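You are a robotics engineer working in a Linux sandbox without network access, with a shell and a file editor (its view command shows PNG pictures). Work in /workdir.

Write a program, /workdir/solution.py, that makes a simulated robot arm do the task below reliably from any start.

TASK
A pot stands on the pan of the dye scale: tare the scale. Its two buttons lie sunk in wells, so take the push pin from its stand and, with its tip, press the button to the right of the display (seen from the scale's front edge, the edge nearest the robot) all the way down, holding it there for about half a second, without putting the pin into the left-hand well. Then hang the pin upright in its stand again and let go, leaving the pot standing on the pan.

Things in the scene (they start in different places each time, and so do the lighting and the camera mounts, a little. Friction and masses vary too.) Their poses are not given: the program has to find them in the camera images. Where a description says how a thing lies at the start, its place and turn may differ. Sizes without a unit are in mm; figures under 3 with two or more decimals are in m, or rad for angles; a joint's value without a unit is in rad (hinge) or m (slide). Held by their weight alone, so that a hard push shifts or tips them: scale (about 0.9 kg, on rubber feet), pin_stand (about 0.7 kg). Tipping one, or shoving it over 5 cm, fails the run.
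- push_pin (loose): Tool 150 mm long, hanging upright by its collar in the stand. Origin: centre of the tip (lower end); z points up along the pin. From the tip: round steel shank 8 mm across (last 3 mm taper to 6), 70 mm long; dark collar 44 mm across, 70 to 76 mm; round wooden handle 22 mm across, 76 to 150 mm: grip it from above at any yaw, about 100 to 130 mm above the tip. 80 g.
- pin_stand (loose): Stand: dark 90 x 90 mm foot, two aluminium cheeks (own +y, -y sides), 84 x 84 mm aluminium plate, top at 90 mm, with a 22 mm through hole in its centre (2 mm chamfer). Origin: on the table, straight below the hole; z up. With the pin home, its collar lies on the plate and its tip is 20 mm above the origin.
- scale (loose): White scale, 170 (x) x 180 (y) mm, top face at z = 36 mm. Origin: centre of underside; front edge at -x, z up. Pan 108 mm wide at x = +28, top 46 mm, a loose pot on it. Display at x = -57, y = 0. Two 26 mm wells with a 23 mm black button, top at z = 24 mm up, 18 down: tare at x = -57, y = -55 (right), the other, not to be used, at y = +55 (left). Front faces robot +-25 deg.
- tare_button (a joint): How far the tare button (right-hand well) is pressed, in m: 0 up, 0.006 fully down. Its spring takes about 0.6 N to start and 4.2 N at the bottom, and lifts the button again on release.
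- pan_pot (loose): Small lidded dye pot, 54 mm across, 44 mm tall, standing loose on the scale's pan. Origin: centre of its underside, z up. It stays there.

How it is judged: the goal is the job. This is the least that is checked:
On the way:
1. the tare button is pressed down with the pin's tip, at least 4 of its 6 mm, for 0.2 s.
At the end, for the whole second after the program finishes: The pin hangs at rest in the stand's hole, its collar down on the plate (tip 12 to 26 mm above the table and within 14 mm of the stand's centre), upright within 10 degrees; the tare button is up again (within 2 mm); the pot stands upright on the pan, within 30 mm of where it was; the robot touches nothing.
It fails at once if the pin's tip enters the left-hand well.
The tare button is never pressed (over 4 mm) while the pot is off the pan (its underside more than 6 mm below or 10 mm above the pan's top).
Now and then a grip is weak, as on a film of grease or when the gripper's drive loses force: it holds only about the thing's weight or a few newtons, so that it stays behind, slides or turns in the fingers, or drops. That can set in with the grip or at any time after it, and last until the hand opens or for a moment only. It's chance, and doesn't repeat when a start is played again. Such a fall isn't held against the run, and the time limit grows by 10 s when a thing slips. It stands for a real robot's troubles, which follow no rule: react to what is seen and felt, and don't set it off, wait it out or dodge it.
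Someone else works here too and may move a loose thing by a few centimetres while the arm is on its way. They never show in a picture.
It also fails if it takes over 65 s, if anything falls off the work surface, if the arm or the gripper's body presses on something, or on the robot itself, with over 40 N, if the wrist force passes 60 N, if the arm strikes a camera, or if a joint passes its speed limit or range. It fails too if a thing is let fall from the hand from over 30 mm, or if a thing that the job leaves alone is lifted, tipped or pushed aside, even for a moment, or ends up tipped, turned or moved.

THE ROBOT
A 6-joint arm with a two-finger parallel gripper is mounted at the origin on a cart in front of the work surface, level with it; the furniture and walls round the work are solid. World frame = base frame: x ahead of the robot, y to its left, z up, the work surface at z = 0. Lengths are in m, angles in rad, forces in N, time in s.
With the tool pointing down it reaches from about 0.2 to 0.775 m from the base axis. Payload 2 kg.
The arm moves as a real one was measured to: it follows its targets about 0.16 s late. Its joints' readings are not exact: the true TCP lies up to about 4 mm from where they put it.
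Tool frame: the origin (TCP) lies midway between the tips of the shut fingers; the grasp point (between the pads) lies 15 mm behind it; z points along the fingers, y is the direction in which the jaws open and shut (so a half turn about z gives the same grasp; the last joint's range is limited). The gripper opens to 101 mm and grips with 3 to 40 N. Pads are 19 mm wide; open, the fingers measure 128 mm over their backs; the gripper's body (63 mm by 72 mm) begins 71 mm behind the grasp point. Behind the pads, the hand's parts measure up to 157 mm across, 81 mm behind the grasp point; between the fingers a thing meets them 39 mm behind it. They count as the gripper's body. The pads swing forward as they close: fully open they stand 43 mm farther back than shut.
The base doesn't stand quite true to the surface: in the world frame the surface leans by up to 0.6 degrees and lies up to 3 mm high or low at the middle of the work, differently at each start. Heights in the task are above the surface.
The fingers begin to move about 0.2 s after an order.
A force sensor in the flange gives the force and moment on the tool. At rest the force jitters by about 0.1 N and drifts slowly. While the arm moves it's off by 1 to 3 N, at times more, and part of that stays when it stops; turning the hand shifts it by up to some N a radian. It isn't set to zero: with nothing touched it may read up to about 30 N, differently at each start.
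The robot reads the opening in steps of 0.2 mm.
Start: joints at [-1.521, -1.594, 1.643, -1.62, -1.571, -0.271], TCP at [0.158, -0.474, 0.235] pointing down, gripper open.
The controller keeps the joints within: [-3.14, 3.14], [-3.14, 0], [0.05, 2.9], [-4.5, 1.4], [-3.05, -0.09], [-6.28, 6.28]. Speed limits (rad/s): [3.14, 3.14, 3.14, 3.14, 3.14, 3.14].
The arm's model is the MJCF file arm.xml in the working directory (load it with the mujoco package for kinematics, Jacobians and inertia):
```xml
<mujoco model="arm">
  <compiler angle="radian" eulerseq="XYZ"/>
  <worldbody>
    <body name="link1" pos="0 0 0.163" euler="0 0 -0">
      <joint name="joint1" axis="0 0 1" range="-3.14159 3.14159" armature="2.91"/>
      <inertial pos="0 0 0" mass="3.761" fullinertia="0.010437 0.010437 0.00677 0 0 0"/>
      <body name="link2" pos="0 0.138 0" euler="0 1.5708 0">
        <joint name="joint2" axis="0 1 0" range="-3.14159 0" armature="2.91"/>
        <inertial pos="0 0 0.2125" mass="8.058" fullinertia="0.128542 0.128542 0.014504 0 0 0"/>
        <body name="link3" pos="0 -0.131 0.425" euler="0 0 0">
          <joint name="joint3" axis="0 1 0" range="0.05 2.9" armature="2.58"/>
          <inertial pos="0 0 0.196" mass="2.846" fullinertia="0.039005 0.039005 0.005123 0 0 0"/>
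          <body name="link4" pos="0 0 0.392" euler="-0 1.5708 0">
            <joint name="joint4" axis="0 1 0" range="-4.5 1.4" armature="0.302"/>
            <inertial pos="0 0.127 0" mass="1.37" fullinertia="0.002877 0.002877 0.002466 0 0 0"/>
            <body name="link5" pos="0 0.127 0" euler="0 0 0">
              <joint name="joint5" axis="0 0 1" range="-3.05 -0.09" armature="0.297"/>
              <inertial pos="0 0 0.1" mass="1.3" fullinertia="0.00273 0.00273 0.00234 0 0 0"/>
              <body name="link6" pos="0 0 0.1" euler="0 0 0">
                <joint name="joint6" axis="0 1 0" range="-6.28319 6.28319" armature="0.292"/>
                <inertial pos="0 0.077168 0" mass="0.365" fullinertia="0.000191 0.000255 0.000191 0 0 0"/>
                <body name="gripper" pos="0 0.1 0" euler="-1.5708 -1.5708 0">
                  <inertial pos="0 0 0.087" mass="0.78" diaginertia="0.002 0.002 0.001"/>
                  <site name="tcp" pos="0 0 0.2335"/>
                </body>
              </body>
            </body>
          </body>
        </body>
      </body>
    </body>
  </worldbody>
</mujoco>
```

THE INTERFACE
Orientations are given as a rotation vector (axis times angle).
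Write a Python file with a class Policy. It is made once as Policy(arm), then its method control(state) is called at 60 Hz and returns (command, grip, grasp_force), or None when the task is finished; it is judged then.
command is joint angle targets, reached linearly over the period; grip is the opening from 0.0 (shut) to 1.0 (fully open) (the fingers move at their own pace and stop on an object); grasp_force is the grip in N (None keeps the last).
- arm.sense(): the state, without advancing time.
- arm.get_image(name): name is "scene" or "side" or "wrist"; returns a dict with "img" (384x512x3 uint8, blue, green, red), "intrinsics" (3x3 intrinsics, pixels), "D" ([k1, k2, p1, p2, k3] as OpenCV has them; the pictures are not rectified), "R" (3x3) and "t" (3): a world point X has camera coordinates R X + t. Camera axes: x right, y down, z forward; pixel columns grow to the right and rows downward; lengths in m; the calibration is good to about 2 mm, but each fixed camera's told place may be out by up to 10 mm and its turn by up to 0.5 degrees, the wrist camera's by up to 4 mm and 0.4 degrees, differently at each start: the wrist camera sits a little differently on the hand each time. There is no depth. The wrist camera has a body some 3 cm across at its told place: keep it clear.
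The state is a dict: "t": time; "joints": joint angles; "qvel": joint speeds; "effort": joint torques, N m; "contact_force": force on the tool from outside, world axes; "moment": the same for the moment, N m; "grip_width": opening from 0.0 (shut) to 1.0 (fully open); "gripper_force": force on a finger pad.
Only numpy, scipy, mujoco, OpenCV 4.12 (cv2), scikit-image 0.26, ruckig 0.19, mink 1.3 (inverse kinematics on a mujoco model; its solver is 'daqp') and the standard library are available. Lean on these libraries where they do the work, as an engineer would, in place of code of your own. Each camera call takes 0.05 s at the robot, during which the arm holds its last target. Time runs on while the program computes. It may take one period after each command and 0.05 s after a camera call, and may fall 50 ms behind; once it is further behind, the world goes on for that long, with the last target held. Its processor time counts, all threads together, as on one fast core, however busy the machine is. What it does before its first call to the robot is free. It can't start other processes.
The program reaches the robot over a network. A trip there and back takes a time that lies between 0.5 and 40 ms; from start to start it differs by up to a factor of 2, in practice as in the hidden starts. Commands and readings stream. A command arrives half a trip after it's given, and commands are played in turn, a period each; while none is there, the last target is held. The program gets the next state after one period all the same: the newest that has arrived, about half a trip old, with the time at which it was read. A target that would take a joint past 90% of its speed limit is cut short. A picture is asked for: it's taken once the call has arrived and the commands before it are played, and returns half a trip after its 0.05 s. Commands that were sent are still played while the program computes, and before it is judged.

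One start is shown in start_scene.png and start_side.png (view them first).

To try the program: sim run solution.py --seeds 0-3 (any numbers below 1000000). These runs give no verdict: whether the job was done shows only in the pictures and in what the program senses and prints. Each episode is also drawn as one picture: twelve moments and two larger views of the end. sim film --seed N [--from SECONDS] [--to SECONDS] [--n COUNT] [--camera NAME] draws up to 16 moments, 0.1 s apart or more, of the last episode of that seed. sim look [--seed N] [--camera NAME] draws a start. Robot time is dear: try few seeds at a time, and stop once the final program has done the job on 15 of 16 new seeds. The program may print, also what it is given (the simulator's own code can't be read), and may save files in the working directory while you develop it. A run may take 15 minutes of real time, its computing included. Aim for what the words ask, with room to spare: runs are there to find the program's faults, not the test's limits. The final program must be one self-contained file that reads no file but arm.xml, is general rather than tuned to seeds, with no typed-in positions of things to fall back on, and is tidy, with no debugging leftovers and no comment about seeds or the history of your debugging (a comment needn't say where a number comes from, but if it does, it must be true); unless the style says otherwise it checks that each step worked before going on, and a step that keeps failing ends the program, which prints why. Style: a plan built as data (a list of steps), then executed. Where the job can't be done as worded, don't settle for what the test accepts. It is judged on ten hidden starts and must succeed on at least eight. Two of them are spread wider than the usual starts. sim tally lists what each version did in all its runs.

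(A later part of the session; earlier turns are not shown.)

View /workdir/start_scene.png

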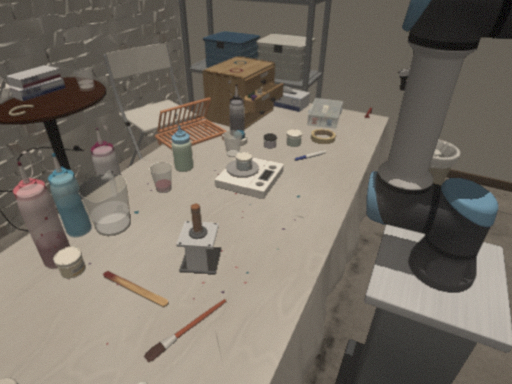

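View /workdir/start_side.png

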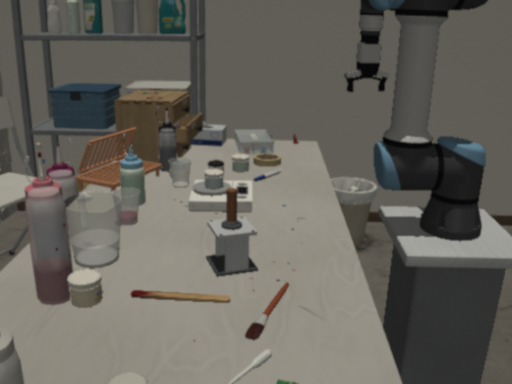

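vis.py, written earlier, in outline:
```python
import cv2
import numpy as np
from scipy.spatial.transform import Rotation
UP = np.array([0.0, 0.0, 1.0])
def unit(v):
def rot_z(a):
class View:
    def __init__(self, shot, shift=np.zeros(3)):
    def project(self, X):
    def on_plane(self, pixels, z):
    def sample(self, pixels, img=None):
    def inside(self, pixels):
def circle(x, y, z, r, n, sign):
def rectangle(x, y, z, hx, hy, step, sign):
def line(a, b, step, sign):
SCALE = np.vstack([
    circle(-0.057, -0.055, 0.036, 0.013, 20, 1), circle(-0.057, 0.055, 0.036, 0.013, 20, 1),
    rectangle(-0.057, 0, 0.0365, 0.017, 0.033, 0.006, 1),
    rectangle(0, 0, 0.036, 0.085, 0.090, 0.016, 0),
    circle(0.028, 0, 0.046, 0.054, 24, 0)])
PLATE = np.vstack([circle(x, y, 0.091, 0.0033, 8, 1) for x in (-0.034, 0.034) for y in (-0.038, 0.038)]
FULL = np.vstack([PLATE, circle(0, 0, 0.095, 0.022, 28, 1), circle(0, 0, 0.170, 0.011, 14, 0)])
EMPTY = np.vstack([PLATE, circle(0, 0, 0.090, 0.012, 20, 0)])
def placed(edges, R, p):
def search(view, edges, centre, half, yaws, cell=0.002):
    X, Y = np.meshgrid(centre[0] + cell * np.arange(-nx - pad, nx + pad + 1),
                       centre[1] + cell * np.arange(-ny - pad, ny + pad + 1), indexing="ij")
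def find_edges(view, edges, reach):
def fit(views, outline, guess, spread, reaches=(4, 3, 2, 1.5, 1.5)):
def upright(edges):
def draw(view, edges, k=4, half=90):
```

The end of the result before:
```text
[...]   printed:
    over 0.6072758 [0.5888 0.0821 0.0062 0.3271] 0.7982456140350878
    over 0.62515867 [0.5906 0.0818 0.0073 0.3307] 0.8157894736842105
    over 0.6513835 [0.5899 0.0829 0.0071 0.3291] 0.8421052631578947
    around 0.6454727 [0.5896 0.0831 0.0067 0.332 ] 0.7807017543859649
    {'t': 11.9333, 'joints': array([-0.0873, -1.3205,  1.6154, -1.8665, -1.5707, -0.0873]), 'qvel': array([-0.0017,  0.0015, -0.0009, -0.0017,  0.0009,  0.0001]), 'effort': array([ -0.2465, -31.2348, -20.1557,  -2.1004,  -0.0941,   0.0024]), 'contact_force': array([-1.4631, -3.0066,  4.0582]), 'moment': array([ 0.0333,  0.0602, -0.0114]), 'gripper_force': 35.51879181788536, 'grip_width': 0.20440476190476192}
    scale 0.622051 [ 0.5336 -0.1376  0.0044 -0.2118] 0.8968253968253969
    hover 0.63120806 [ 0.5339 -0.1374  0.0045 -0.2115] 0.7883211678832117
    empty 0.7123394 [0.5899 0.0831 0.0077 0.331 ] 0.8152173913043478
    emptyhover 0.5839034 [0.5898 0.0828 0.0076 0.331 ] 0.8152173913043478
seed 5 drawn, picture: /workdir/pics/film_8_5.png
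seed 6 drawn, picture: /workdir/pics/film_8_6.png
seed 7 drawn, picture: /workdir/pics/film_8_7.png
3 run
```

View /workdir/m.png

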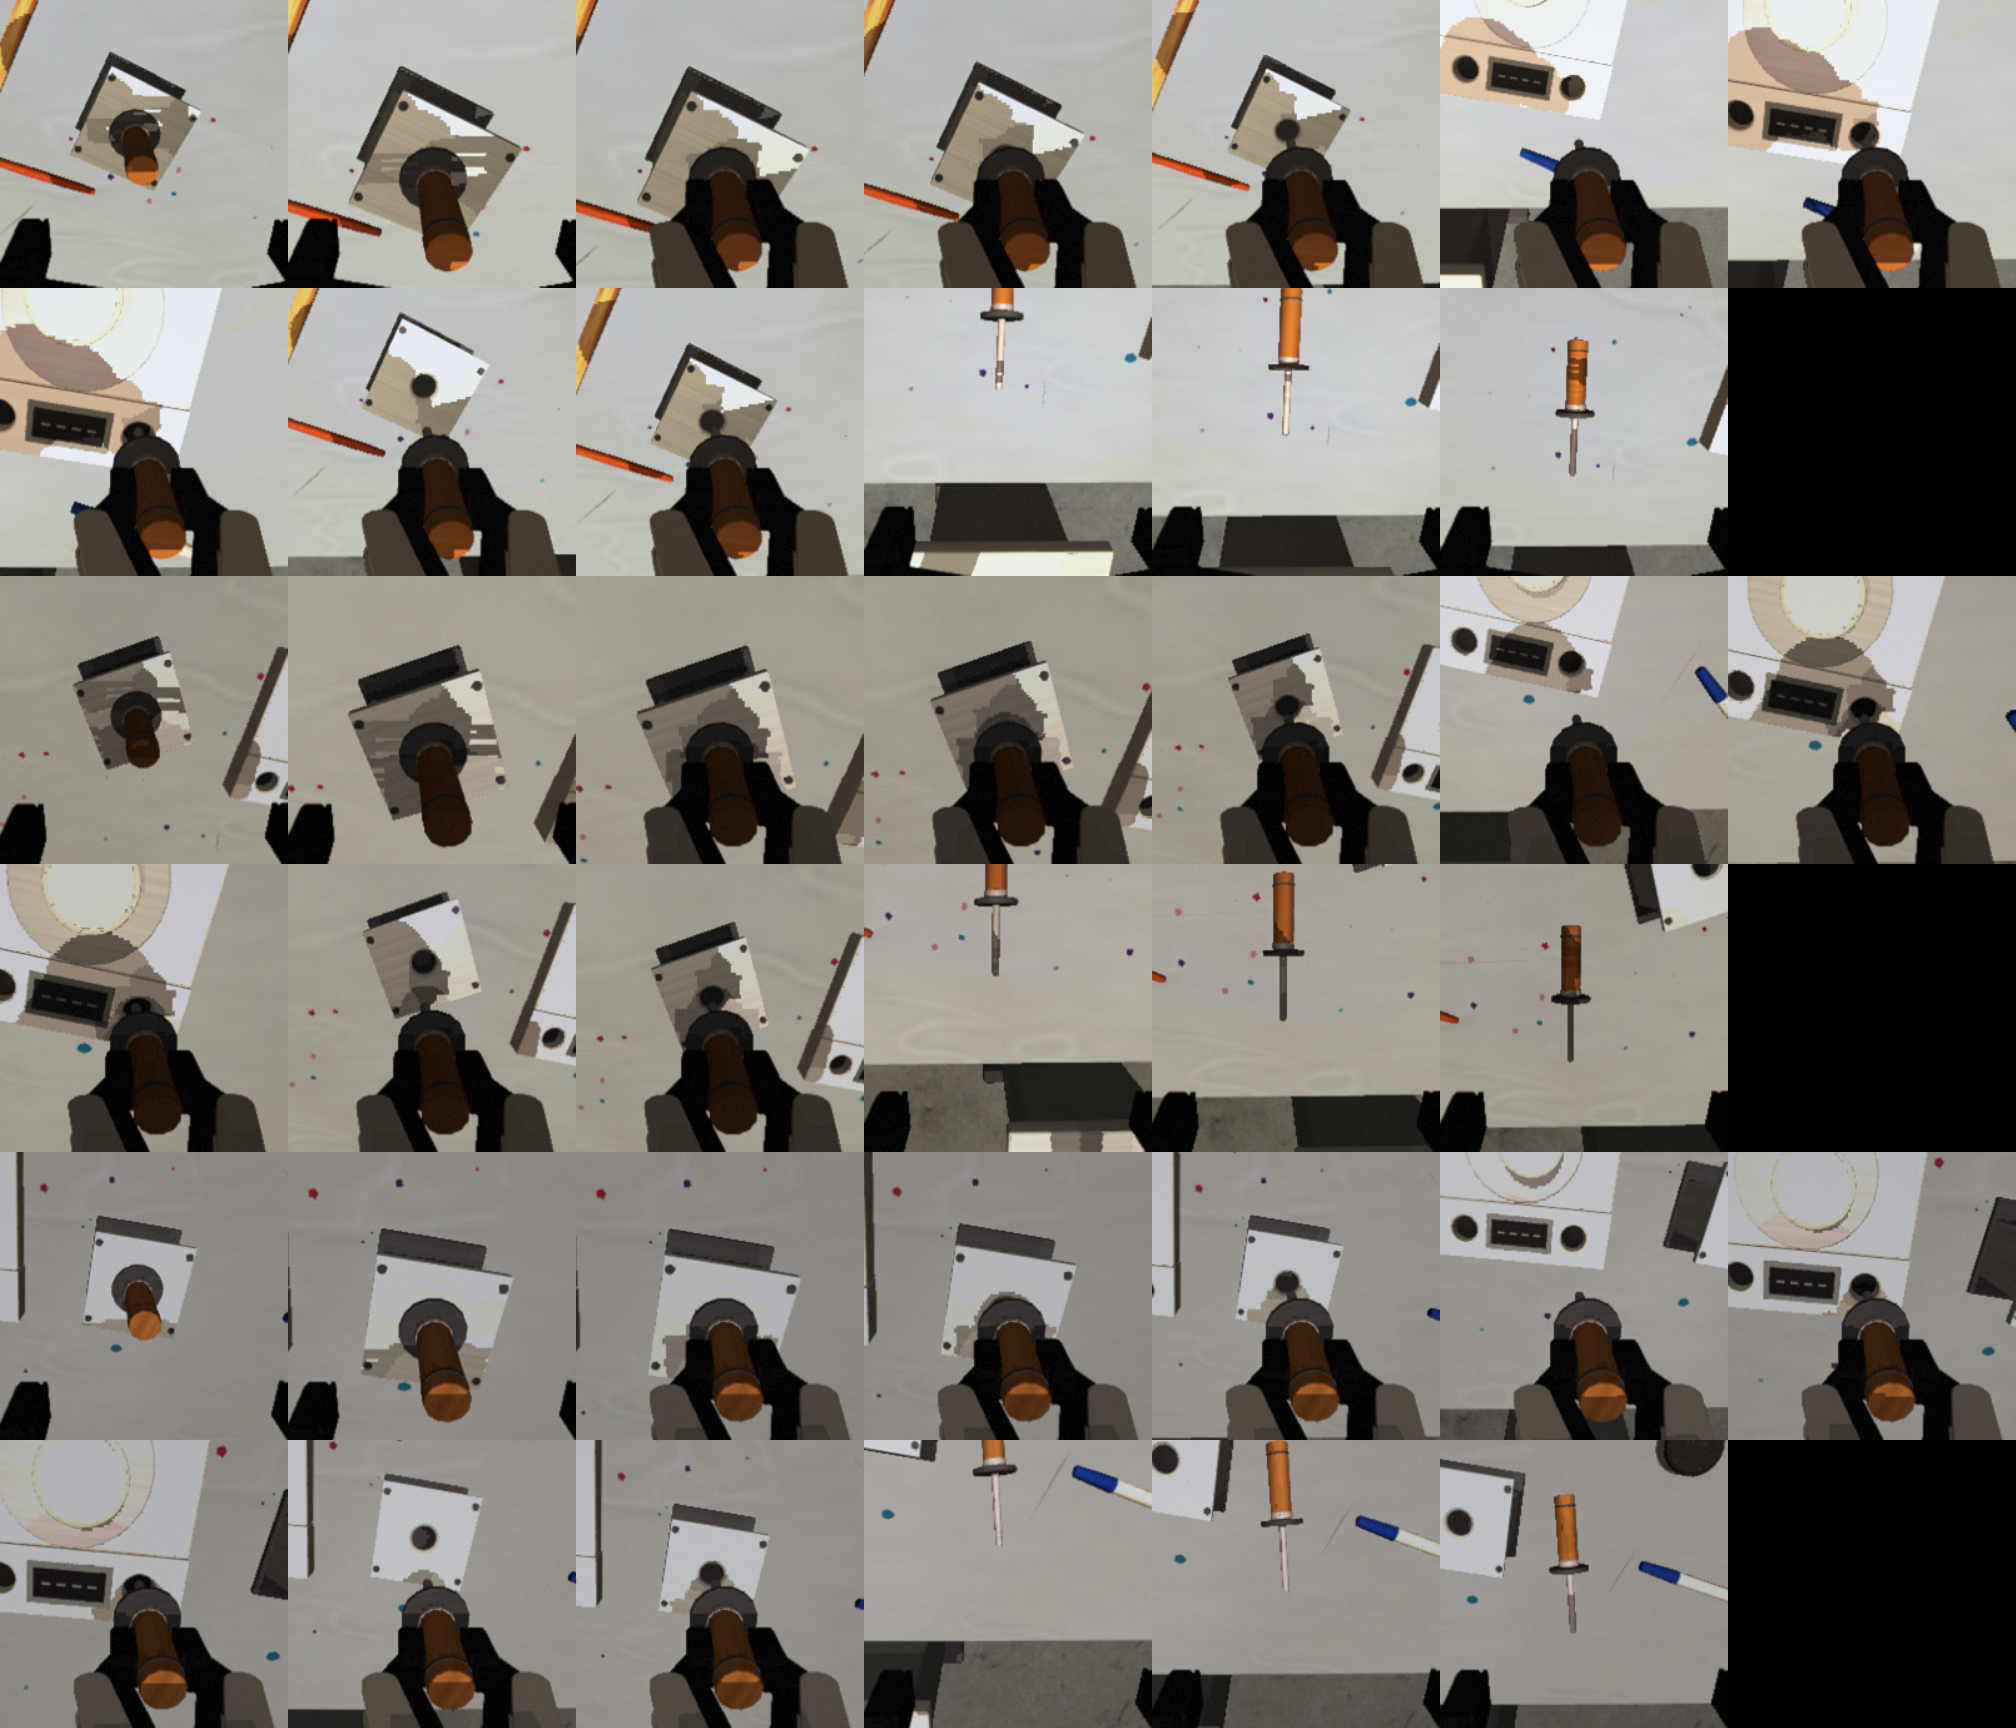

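```bash
cd /workdir; cat >> vis.py <<'E'

PIN = [(0.004, 0.0, 0.070), (0.022, 0.070, 0.076), (0.011, 0.076, 0.150)]

def frame_along(axis):
    u = unit(np.cross(axis, np.eye(3)[np.abs(axis).argmin()]))
    return np.c_[u, np.cross(axis, u), axis]

def pin_outline(tip, axis, eye):
    u = unit(eye - tip - (eye - tip) @ axis * axis)
    R = np.c_[u, np.cross(axis, u), axis]
    eye = (eye - tip) @ R
    parts = [circle(0, 0, 0.001, 0.0033, 10, 0), circle(0, 0, 0.070, 0.022, 32, 0), circle(0, 0, 0.076, 0.022, 32, 0), circle(0, 0, 0.150, 0.011, 20, 0)]
    for r, lo, hi in PIN[::2]:
        c = min(r / eye[0], 1.0)
        for y in (-r, r):
            y *= np.sqrt(1 - c * c)
            parts.append(line([r * c, y, lo + 0.003], [r * c, y, hi], 0.004, 0))
    edges = np.vstack(parts)
    P = edges[:, :3]
    ray = eye - P
    seen = np.ones(len(P), bool)
    nearest = -(P[:, :2] * ray[:, :2]).sum(1) / (ray[:, :2] ** 2).sum(1)
    for r, lo, hi in PIN:
        ends = np.sort((np.array([lo + 2e-4, hi - 2e-4]) - P[:, 2:]) / (ray[:, 2:] + 1e-12), 1).clip(0, 1)
        s = nearest.clip(*ends.T)[:, None]
        seen &= (ends[:, 0] == ends[:, 1]) | (np.linalg.norm((P + s * ray)[:, :2], axis=1) > r - 2e-4)
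    return placed(edges, R, tip), seen
E
cat > t2.py <<'E'
from vis import *
import pickle,glob,time
np.set_printoptions(precision=4,suppress=True,linewidth=200)
D=[pickle.load(open(f,'rb')) for f in sorted(glob.glob('d/p2_*'))]
for ims,log in D[:3]:
    L=[l for l in log if l[2]=='press']; f0=L[0][0]['contact_force']
    print('press'); 
    for l in L[::12][:-20]+L[-240::8]: print('  %.2f'%l[0]['t'],l[3][2].round(4),l[4][2].round(4),(l[0]['contact_force']-f0).round(1),round(l[0]['gripper_force'],1))
L=[l for l in D[0][1]]
i=[k for k,l in enumerate(L) if l[1] and l[1][1]==0][0]
print([(round(l[0]['grip_width'],3),round(l[0]['gripper_force'])) for l in L[i:i+80:4]])
i=[k for k,l in enumerate(L) if l[1] and l[1][1]==0][-1]
print([(round(l[0]['grip_width'],3),round(l[0]['gripper_force'])) for l in L[i:i+80:4]])
o=[]
for ims,log in D:
  for im in ims:
    if im['cam']!='wrist' or im['tag'] not in('around','gripped','lift','out','scale','hover','pressed','empty','emptyhover','fallen'): continue
    v=View(im); p,R=im['tcp']
    if im['tag']=='fallen':
        hsv=cv2.cvtColor(im['img'],cv2.COLOR_BGR2HSV); o.append(cv2.resize(im['img'],(480,480))) if 0 else 0
        continue
    def pose(x):
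        a=R@Rotation.from_rotvec([x[3],x[4],0]).apply([0,0,-1.]); return p+R@[x[0],x[1],-.015]-x[2]*a,a
    ol=lambda x,v: pin_outline(*pose(x),v.eye)
    x,s=fit([v],ol,np.array([0,0,.115,0,0]),np.array([.005,.005,.01,.03,.1]),(5,4,3,2,1.5,1.5))
    print(im['tag'],x,round(s,2),R.T@(pose(x)[0]-p))
    if im['tag'] in('around','scale','hover','empty'):
        e,seen=ol(x,v); o.append(draw(v,e[seen],4,60))
cv2.imwrite('m.png',np.vstack([np.hstack(o[i:i+4]) for i in (0,4,8)]))
E
OMP_NUM_THREADS=1 python t2.py
```

View /workdir/m.png

```text
press
  17.07 0.1481 0.1478 [0. 0. 0.] 35.0
  17.32 0.1471 0.1448 [0.  0.1 0.1] 35.0
  17.52 0.1443 0.1418 [ 0.1 -0.3 -0.2] 35.0
  17.73 0.1414 0.1388 [ 0.3 -0.2 -0.3] 35.0
  17.88 0.1391 0.1366 [ 0.3 -0.4 -0.7] 35.0
  18.01 0.1371 0.1346 [ 0.5 -0.1 -0.4] 35.0
  18.14 0.1351 0.1326 [ 0.5 -0.2 -0. ] 35.0
  18.27 0.1331 0.1306 [ 0.   0.1 -0.2] 35.0
  18.41 0.1311 0.1294 [ 0.2 -0.1 -0.1] 35.0
  18.54 0.1297 0.1287 [ 0.5 -0.1 -0.5] 35.0
  18.68 0.1289 0.1281 [ 0.2  0.2 -0.1] 35.0
  18.81 0.1282 0.1274 [ 0.6 -0.  -0.2] 35.0
  18.94 0.1275 0.1267 [ 0.6  0.  -0.3] 35.0
  19.07 0.1269 0.1261 [ 0.2 -0.1 -0.2] 35.0
  19.21 0.1262 0.1254 [ 0.1  0.2 -0.2] 35.0
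  19.34 0.1255 0.1247 [ 0.1 -0.4 -0.5] 35.0
  19.48 0.1249 0.1241 [ 0.7 -0.2  0.1] 35.0
  19.61 0.1242 0.1234 [ 0.4 -0.2 -0.2] 35.0
  19.74 0.1235 0.1227 [0.7 0.1 0.1] 35.0
  19.88 0.1229 0.1221 [0.3 0.4 0.4] 35.1
  20.01 0.1223 0.1214 [-0.  -0.4  0.8] 35.0
  20.14 0.1216 0.1207 [0.2 0.  1.1] 35.0
  20.27 0.121 0.1201 [0.5 0.6 1.6] 35.1
  20.41 0.1203 0.1194 [0.  0.5 1.6] 35.2
  20.54 0.1197 0.1187 [0.5 0.3 2.6] 35.3
  20.68 0.119 0.1181 [0.3 0.2 2.4] 35.3
  20.81 0.1184 0.1174 [0.1 0.4 3.1] 35.4
  20.94 0.1178 0.1167 [0.3 0.6 3.7] 35.4
  21.07 0.1171 0.1161 [0.2 0.2 3.7] 35.5
  21.21 0.1166 0.1154 [0.1 0.7 7.8] 36.0
  21.34 0.1163 0.1152 [ 0.1  1.8 12.9] 36.6
  21.48 0.1162 0.1152 [-0.2  1.8 14.8] 36.9
  21.61 0.1162 0.1152 [-0.5  2.  14.9] 36.9
  21.74 0.1161 0.1152 [-0.4  2.1 14.8] 36.9
press
  17.01 0.1545 0.1542 [0. 0. 0.] 35.2
  17.16 0.1543 0.1529 [-0.1 -0.1  0.1] 35.2
  17.29 0.1532 0.1509 [ 0.1 -0.   0.4] 35.2
  17.43 0.1514 0.1489 [-0.3  0.  -0. ] 35.2
  17.56 0.1494 0.1469 [-0.5  0.4 -0.4] 35.2
  17.69 0.1474 0.1449 [-0.4 -0.1 -0. ] 35.2
  17.82 0.1454 0.1429 [-0.1  0.3 -0.4] 35.2
  17.96 0.1434 0.1409 [-0.1  0.5 -0. ] 35.2
  18.09 0.1414 0.1389 [-0.4  0.5  0.2] 35.2
  18.23 0.1394 0.1369 [-0.5  0.3  0.4] 35.2
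  18.36 0.1374 0.1349 [-0.6 -0.   0.1] 35.2
  18.49 0.1354 0.1329 [-0.6  0.4 -0. ] 35.2
  18.62 0.1334 0.1309 [-0.2  0.1 -0.2] 35.2
  18.76 0.1314 0.1296 [-0.5  0.1  0.1] 35.2
  18.89 0.1299 0.1289 [-0.3  0.3  0.3] 35.2
  19.02 0.1291 0.1282 [-0.3 -0.2 -0.1] 35.2
  19.16 0.1284 0.1276 [-0.1 -0.1  0.6] 35.2
  19.29 0.1277 0.1269 [-0.1  0.2  0.7] 35.2
  19.43 0.1271 0.1262 [-0.5  0.3  0.7] 35.2
  19.56 0.1265 0.1256 [-0.4  0.9  1.8] 35.2
  19.69 0.1258 0.1249 [-0.7  0.7  1.8] 35.3
  19.82 0.1252 0.1242 [-0.9  1.   2.2] 35.4
  19.96 0.1245 0.1236 [-1.   0.7  2.4] 35.4
  20.09 0.1239 0.1229 [-0.5  1.2  3.2] 35.5
  20.23 0.1233 0.1222 [-0.5  1.4  3.7] 35.5
  20.36 0.1226 0.1216 [-0.5  1.1  3.7] 35.6
  20.49 0.1221 0.1209 [-0.6  1.4  7.7] 36.0
  20.62 0.1218 0.1207 [-1.1  1.4 12.2] 36.6
  20.76 0.1216 0.1207 [-1.6  1.8 14.1] 36.8
  20.89 0.1216 0.1207 [-1.5  1.9 14.3] 36.9
  21.02 0.1216 0.1207 [-1.5  1.9 14.7] 36.9
press
  17.02 0.1587 0.1584 [0. 0. 0.] 35.0
  17.21 0.1583 0.1564 [-0.3  0.2  0.4] 35.0
  17.34 0.1569 0.1544 [-0.   0.3  0. ] 35.0
  17.48 0.1549 0.1524 [ 0.3  0.5 -0.3] 35.0
  17.61 0.153 0.1504 [ 0.1  0.  -0.3] 35.0
  17.74 0.151 0.1484 [-0.  -0.1  0.2] 35.0
  17.88 0.149 0.1464 [0.6 0.3 0. ] 35.0
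  18.01 0.147 0.1444 [0.1 0.1 0.1] 35.0
  18.14 0.145 0.1424 [0.4 0.  0.4] 35.0
  18.27 0.143 0.1404 [ 0.1  0.5 -0.2] 35.0
  18.41 0.141 0.1384 [0.  0.1 0.5] 35.0
  18.54 0.139 0.1364 [0.1 0.3 0.1] 35.0
  18.68 0.137 0.1344 [0.1 0.1 0.5] 35.0
  18.81 0.135 0.1324 [ 0.2 -0.2  0.2] 35.0
  18.94 0.133 0.1304 [-0.   0.4  0.2] 35.0
  19.07 0.1311 0.1294 [0.2 0.2 1.5] 35.2
  19.21 0.1298 0.1287 [0.  0.4 2.1] 35.3
  19.34 0.1291 0.1281 [0.5 0.5 2.6] 35.3
  19.48 0.1284 0.1274 [0.1 0.4 3.2] 35.3
  19.61 0.1278 0.1267 [0.5 0.  3.5] 35.4
  19.74 0.1272 0.1261 [0.  0.1 4.1] 35.4
  19.88 0.1265 0.1254 [0.3 0.4 4.3] 35.5
  20.01 0.126 0.1247 [-0.3  0.4  8.7] 35.9
  20.14 0.1257 0.1247 [-0.5  1.  13. ] 36.4
  20.27 0.1257 0.1247 [-1.2  1.2 14.1] 36.5
  20.41 0.1256 0.1247 [-0.8  0.8 14. ] 36.5
  20.54 0.1256 0.1247 [-1.1  0.8 14.6] 36.5
[(1.0, 0), (1.0, 0), (1.0, 0), (1.0, 0), (0.967, 0), (0.917, 0), (0.85, 0), (0.769, 0), (0.674, 0), (0.569, 0), (0.453, 0), (0.352, 0), (0.267, 0), (0.204, 35), (0.204, 35), (0.204, 35), (0.204, 35), (0.204, 35), (0.204, 35), (0.204, 35)]
[(0.204, 35), (0.204, 35), (0.204, 35), (0.204, 35), (0.245, 0), (0.328, 0), (0.411, 0), (0.496, 0), (0.579, 0), (0.664, 0), (0.747, 0), (0.83, 0), (0.901, 0), (0.955, 0), (0.996, 0), (1.0, 0), (1.0, 0), (1.0, 0), (1.0, 0), (1.0, 0)]
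around [-0.0026  0.0007  0.1185  0.009  -0.0033] 0.83 [-0.0029 -0.0004  0.1035]
gripped [-0.0028  0.0018  0.1201  0.0142  0.0483] 0.6 [0.003  0.0001 0.105 ]
lift [ 0.0003  0.0006  0.114  -0.0106 -0.0355] 0.67 [-0.0037  0.0018  0.0989]
out [-0.0023  0.0014  0.1191  0.0087  0.0401] 0.7 [0.0025 0.0003 0.104 ]
scale [-0.0022  0.0012  0.1186  0.0074  0.0391] 0.67 [0.0025 0.0004 0.1035]
hover [-0.0022  0.0014  0.1187  0.0104  0.0389] 0.65 [0.0024 0.0002 0.1036]
pressed [-0.0036  0.0019  0.1195  0.0127  0.0103] 0.74 [-0.0024  0.0004  0.1045]
empty [-0.0029  0.0016  0.118   0.0037  0.0125] 0.78 [-0.0014  0.0012  0.103 ]
emptyhover [-0.0025  0.0016  0.1195  0.0122  0.045 ] 0.59 [0.0029 0.0001 0.1044]
around [-0.0018  0.0004  0.1177  0.002   0.001 ] 0.83 [-0.0016  0.0001  0.1027]
gripped [-0.0022 -0.0005  0.1184  0.0012  0.0006] 0.75 [-0.0021 -0.0006  0.1034]
lift [-0.0023 -0.0004  0.1188  0.001   0.0079] 0.67 [-0.0014 -0.0005  0.1038]
out [-0.0018 -0.0006  0.1179  0.0012 -0.0039] 0.74 [-0.0022 -0.0007  0.1029]
scale [-0.0021 -0.0005  0.1181  0.0015 -0.003 ] 0.77 [-0.0025 -0.0006  0.1031]
hover [-0.0017 -0.0007  0.1177 -0.0006 -0.0073] 0.74 [-0.0025 -0.0006  0.1026]
pressed [-0.002  -0.0006  0.1182  0.0061 -0.0023] 0.74 [-0.0023 -0.0013  0.1032]
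empty [-0.0023 -0.0005  0.1185 -0.0005  0.0002] 0.77 [-0.0023 -0.0004  0.1035]
emptyhover [-0.0019 -0.0005  0.1182  0.0022 -0.0026] 0.73 [-0.0022 -0.0008  0.1032]
around [-0.0004 -0.0003  0.1161 -0.0051 -0.0239] 0.81 [-0.0031  0.0003  0.101 ]
gripped [-0.0016  0.0016  0.1176 -0.0036 -0.0014] 0.73 [-0.0018  0.002   0.1026]
lift [-0.0011  0.0015  0.1163 -0.0003  0.0017] 0.73 [-0.0009  0.0015  0.1013]
out [-0.003   0.0021  0.12    0.0042  0.0112] 0.78 [-0.0016  0.0015  0.105 ]
scale [-0.0025  0.0019  0.1191  0.0017  0.005 ] 0.82 [-0.0019  0.0017  0.1041]
hover [-0.0029  0.002   0.1199  0.0035  0.0111] 0.76 [-0.0016  0.0016  0.1049]
pressed [-0.003   0.0021  0.1202  0.0071  0.0072] 0.73 [-0.0021  0.0012  0.1052]
empty [-0.003   0.0021  0.12    0.0039  0.01  ] 0.79 [-0.0018  0.0016  0.105 ]
emptyhover [-0.0032  0.0022  0.1205  0.006   0.0136] 0.79 [-0.0016  0.0014  0.1055]
```

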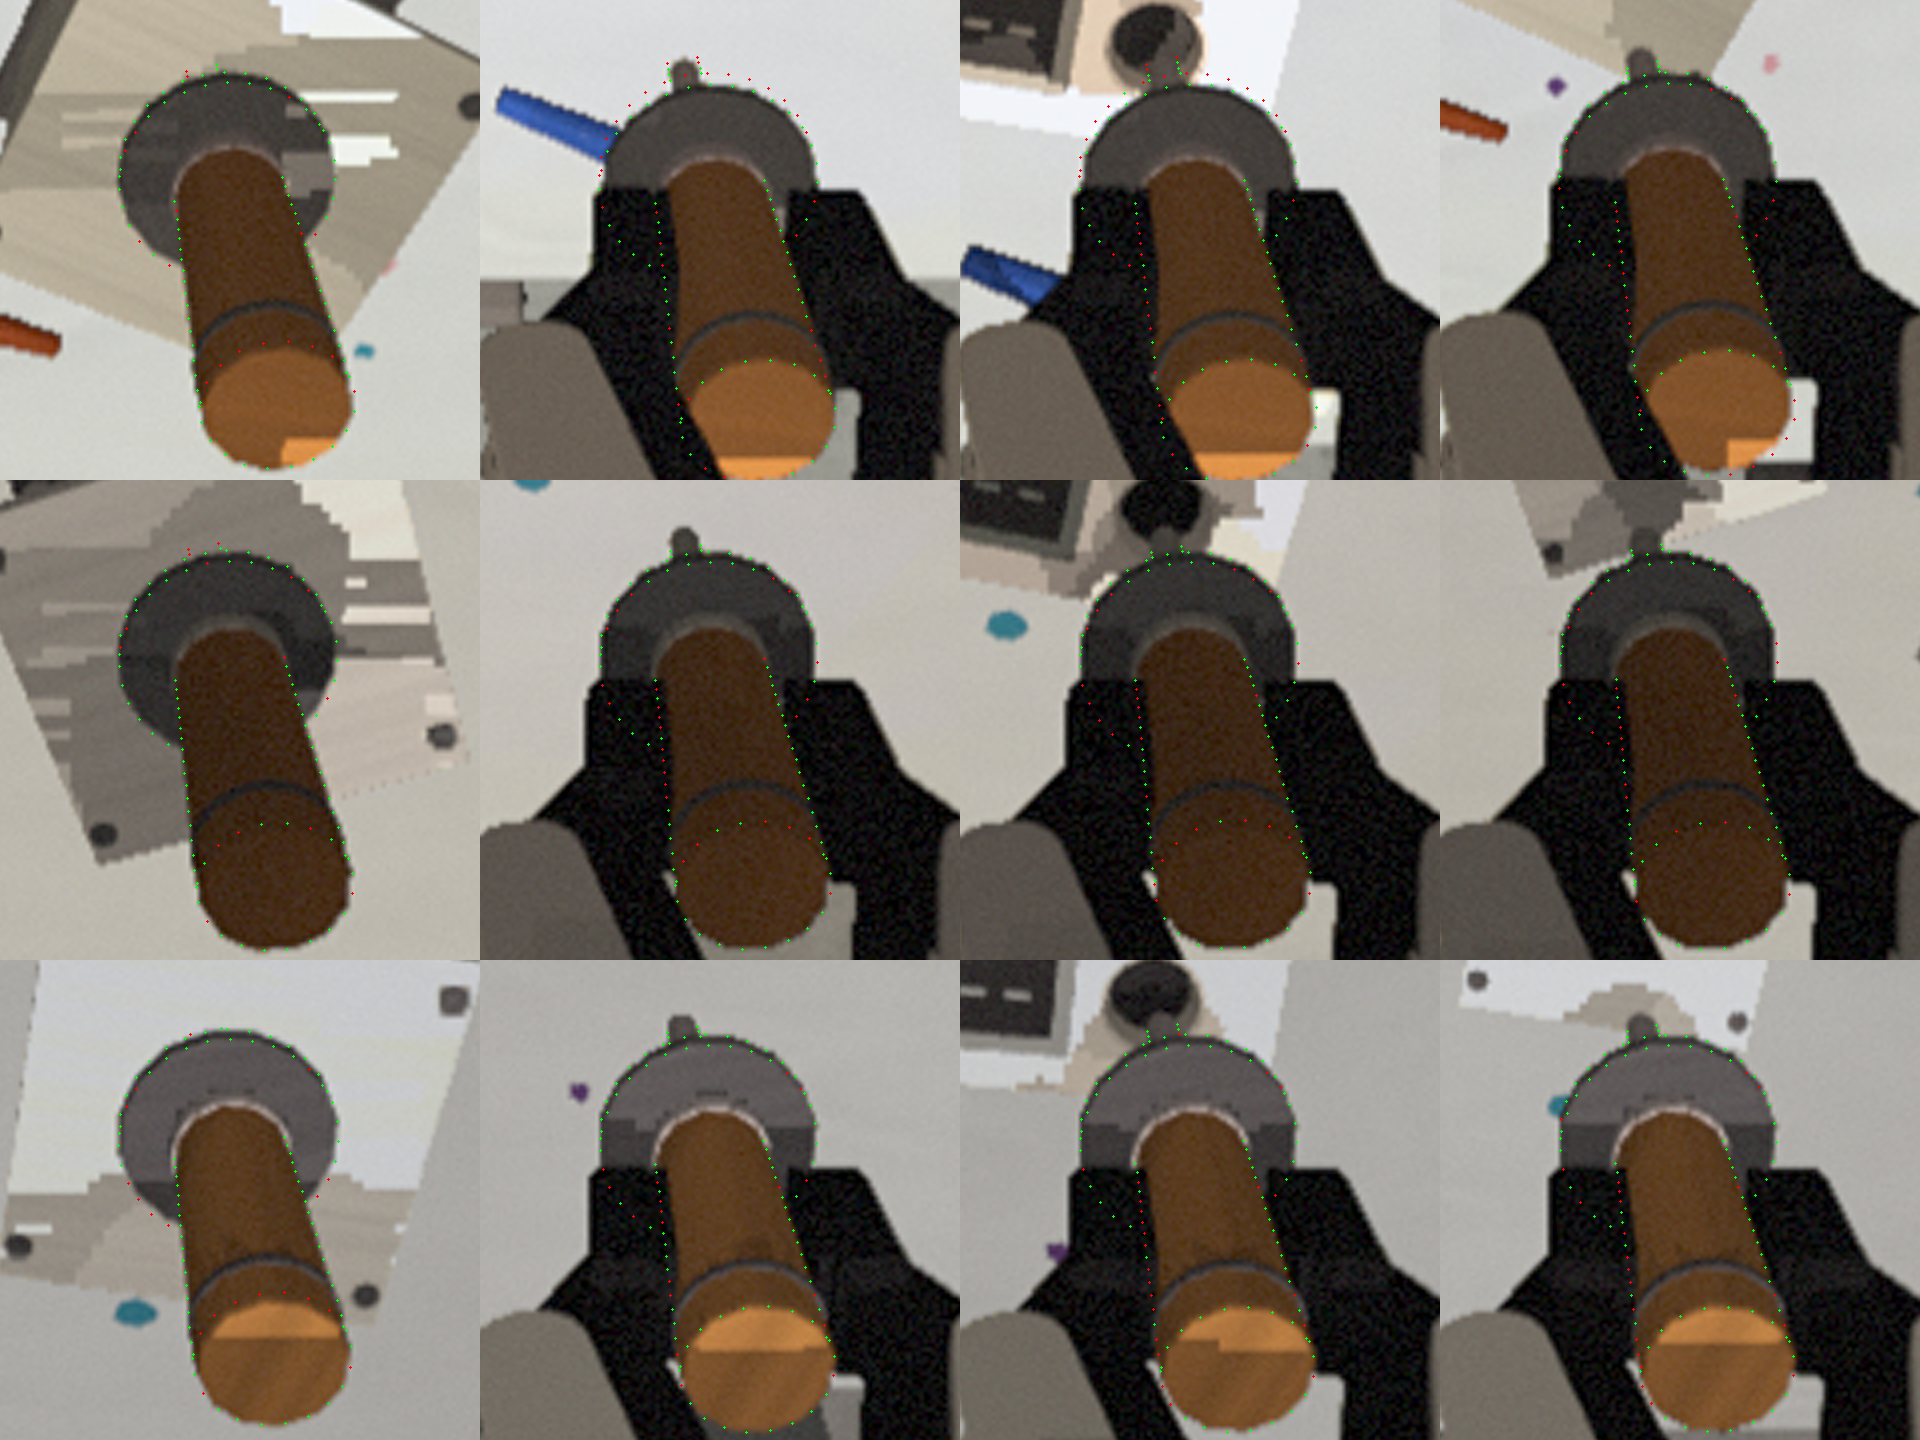

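```bash
cd /workdir; cat > t3.py <<'E'
from vis import *
import pickle,glob,time
np.set_printoptions(precision=4,suppress=True,linewidth=200)
D=[pickle.load(open(f,'rb')) for f in sorted(glob.glob('d/p2_*'))]
o=[];o2=[]
for ims,log in D:
    F=[i for i in ims if i['tag']=='fallen' and i['cam']=='wrist']; V=[View(i) for i in F]
    im=F[2]['img'].astype(int); m=((im[...,2]-im[...,1]>20)&(im[...,2]>2.2*im[...,0]))
    m[:,:240]=0;m[:,330:]=0; m[:80]=0
    n,lab,stt,cen=cv2.connectedComponentsWithStats(m.astype('u1')); c=V[2].on_plane(cen[1+stt[1:,4].argmax()],.03)[0]
    best=[]
    for el in (.26,-.15):
      for dx in np.arange(-.01,.011,.005):
       for az in (-.1,0,.1):
        def pose(x):
            a=np.array([np.cos(x[3])*np.cos(x[4]),np.sin(x[3])*np.cos(x[4]),np.sin(x[4])]); return x[:3]-.113*a,a
        ol=lambda x,v: pin_outline(*pose(x),v.eye)
        best.append(fit(V,ol,np.array([c[0]+dx,c[1],.022+.04*el,az,el]),np.array([.01,.01,.01,.2,.2]),(5,4,3,2,1.5,1.5)))
    x,s=max(best,key=lambda b:b[1]); print(x,s,pose(x))
    tip,a=pose(x); v=V[1]; side=unit(np.cross(a,v.eye-tip))
    S,W=np.meshgrid(np.arange(-.01,.16,.0001),np.arange(-.025,.025,.0001))
    r=v.sample(v.project(tip+S[...,None]*a+W[...,None]*side)).astype('u1').copy(); r[:20,::100]=0; o.append(r)
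    o2.append(cv2.resize(ims[0]['img'][225:305,140:480],None,fx=5,fy=5,interpolation=cv2.INTER_CUBIC))
cv2.imwrite('m.png',np.vstack(o+o2[:1]))
E
OMP_NUM_THREADS=1 python t3.py
```

View /workdir/m.png

```text
[ 0.5055  0.0106  0.0142 -0.0277 -0.1722] 0.8162729658792651 (array([0.3942, 0.0137, 0.0336]), array([ 0.9848, -0.0273, -0.1714]))
[ 0.4965  0.1845  0.0207  0.0074 -0.1796] 0.7692307692307693 (array([0.3853, 0.1837, 0.0409]), array([ 0.9839,  0.0073, -0.1787]))
[ 0.5032 -0.2453  0.0212  0.0746 -0.1734] 0.7838541666666666 (array([ 0.3922, -0.2536,  0.0407]), array([ 0.9823,  0.0735, -0.1725]))
```

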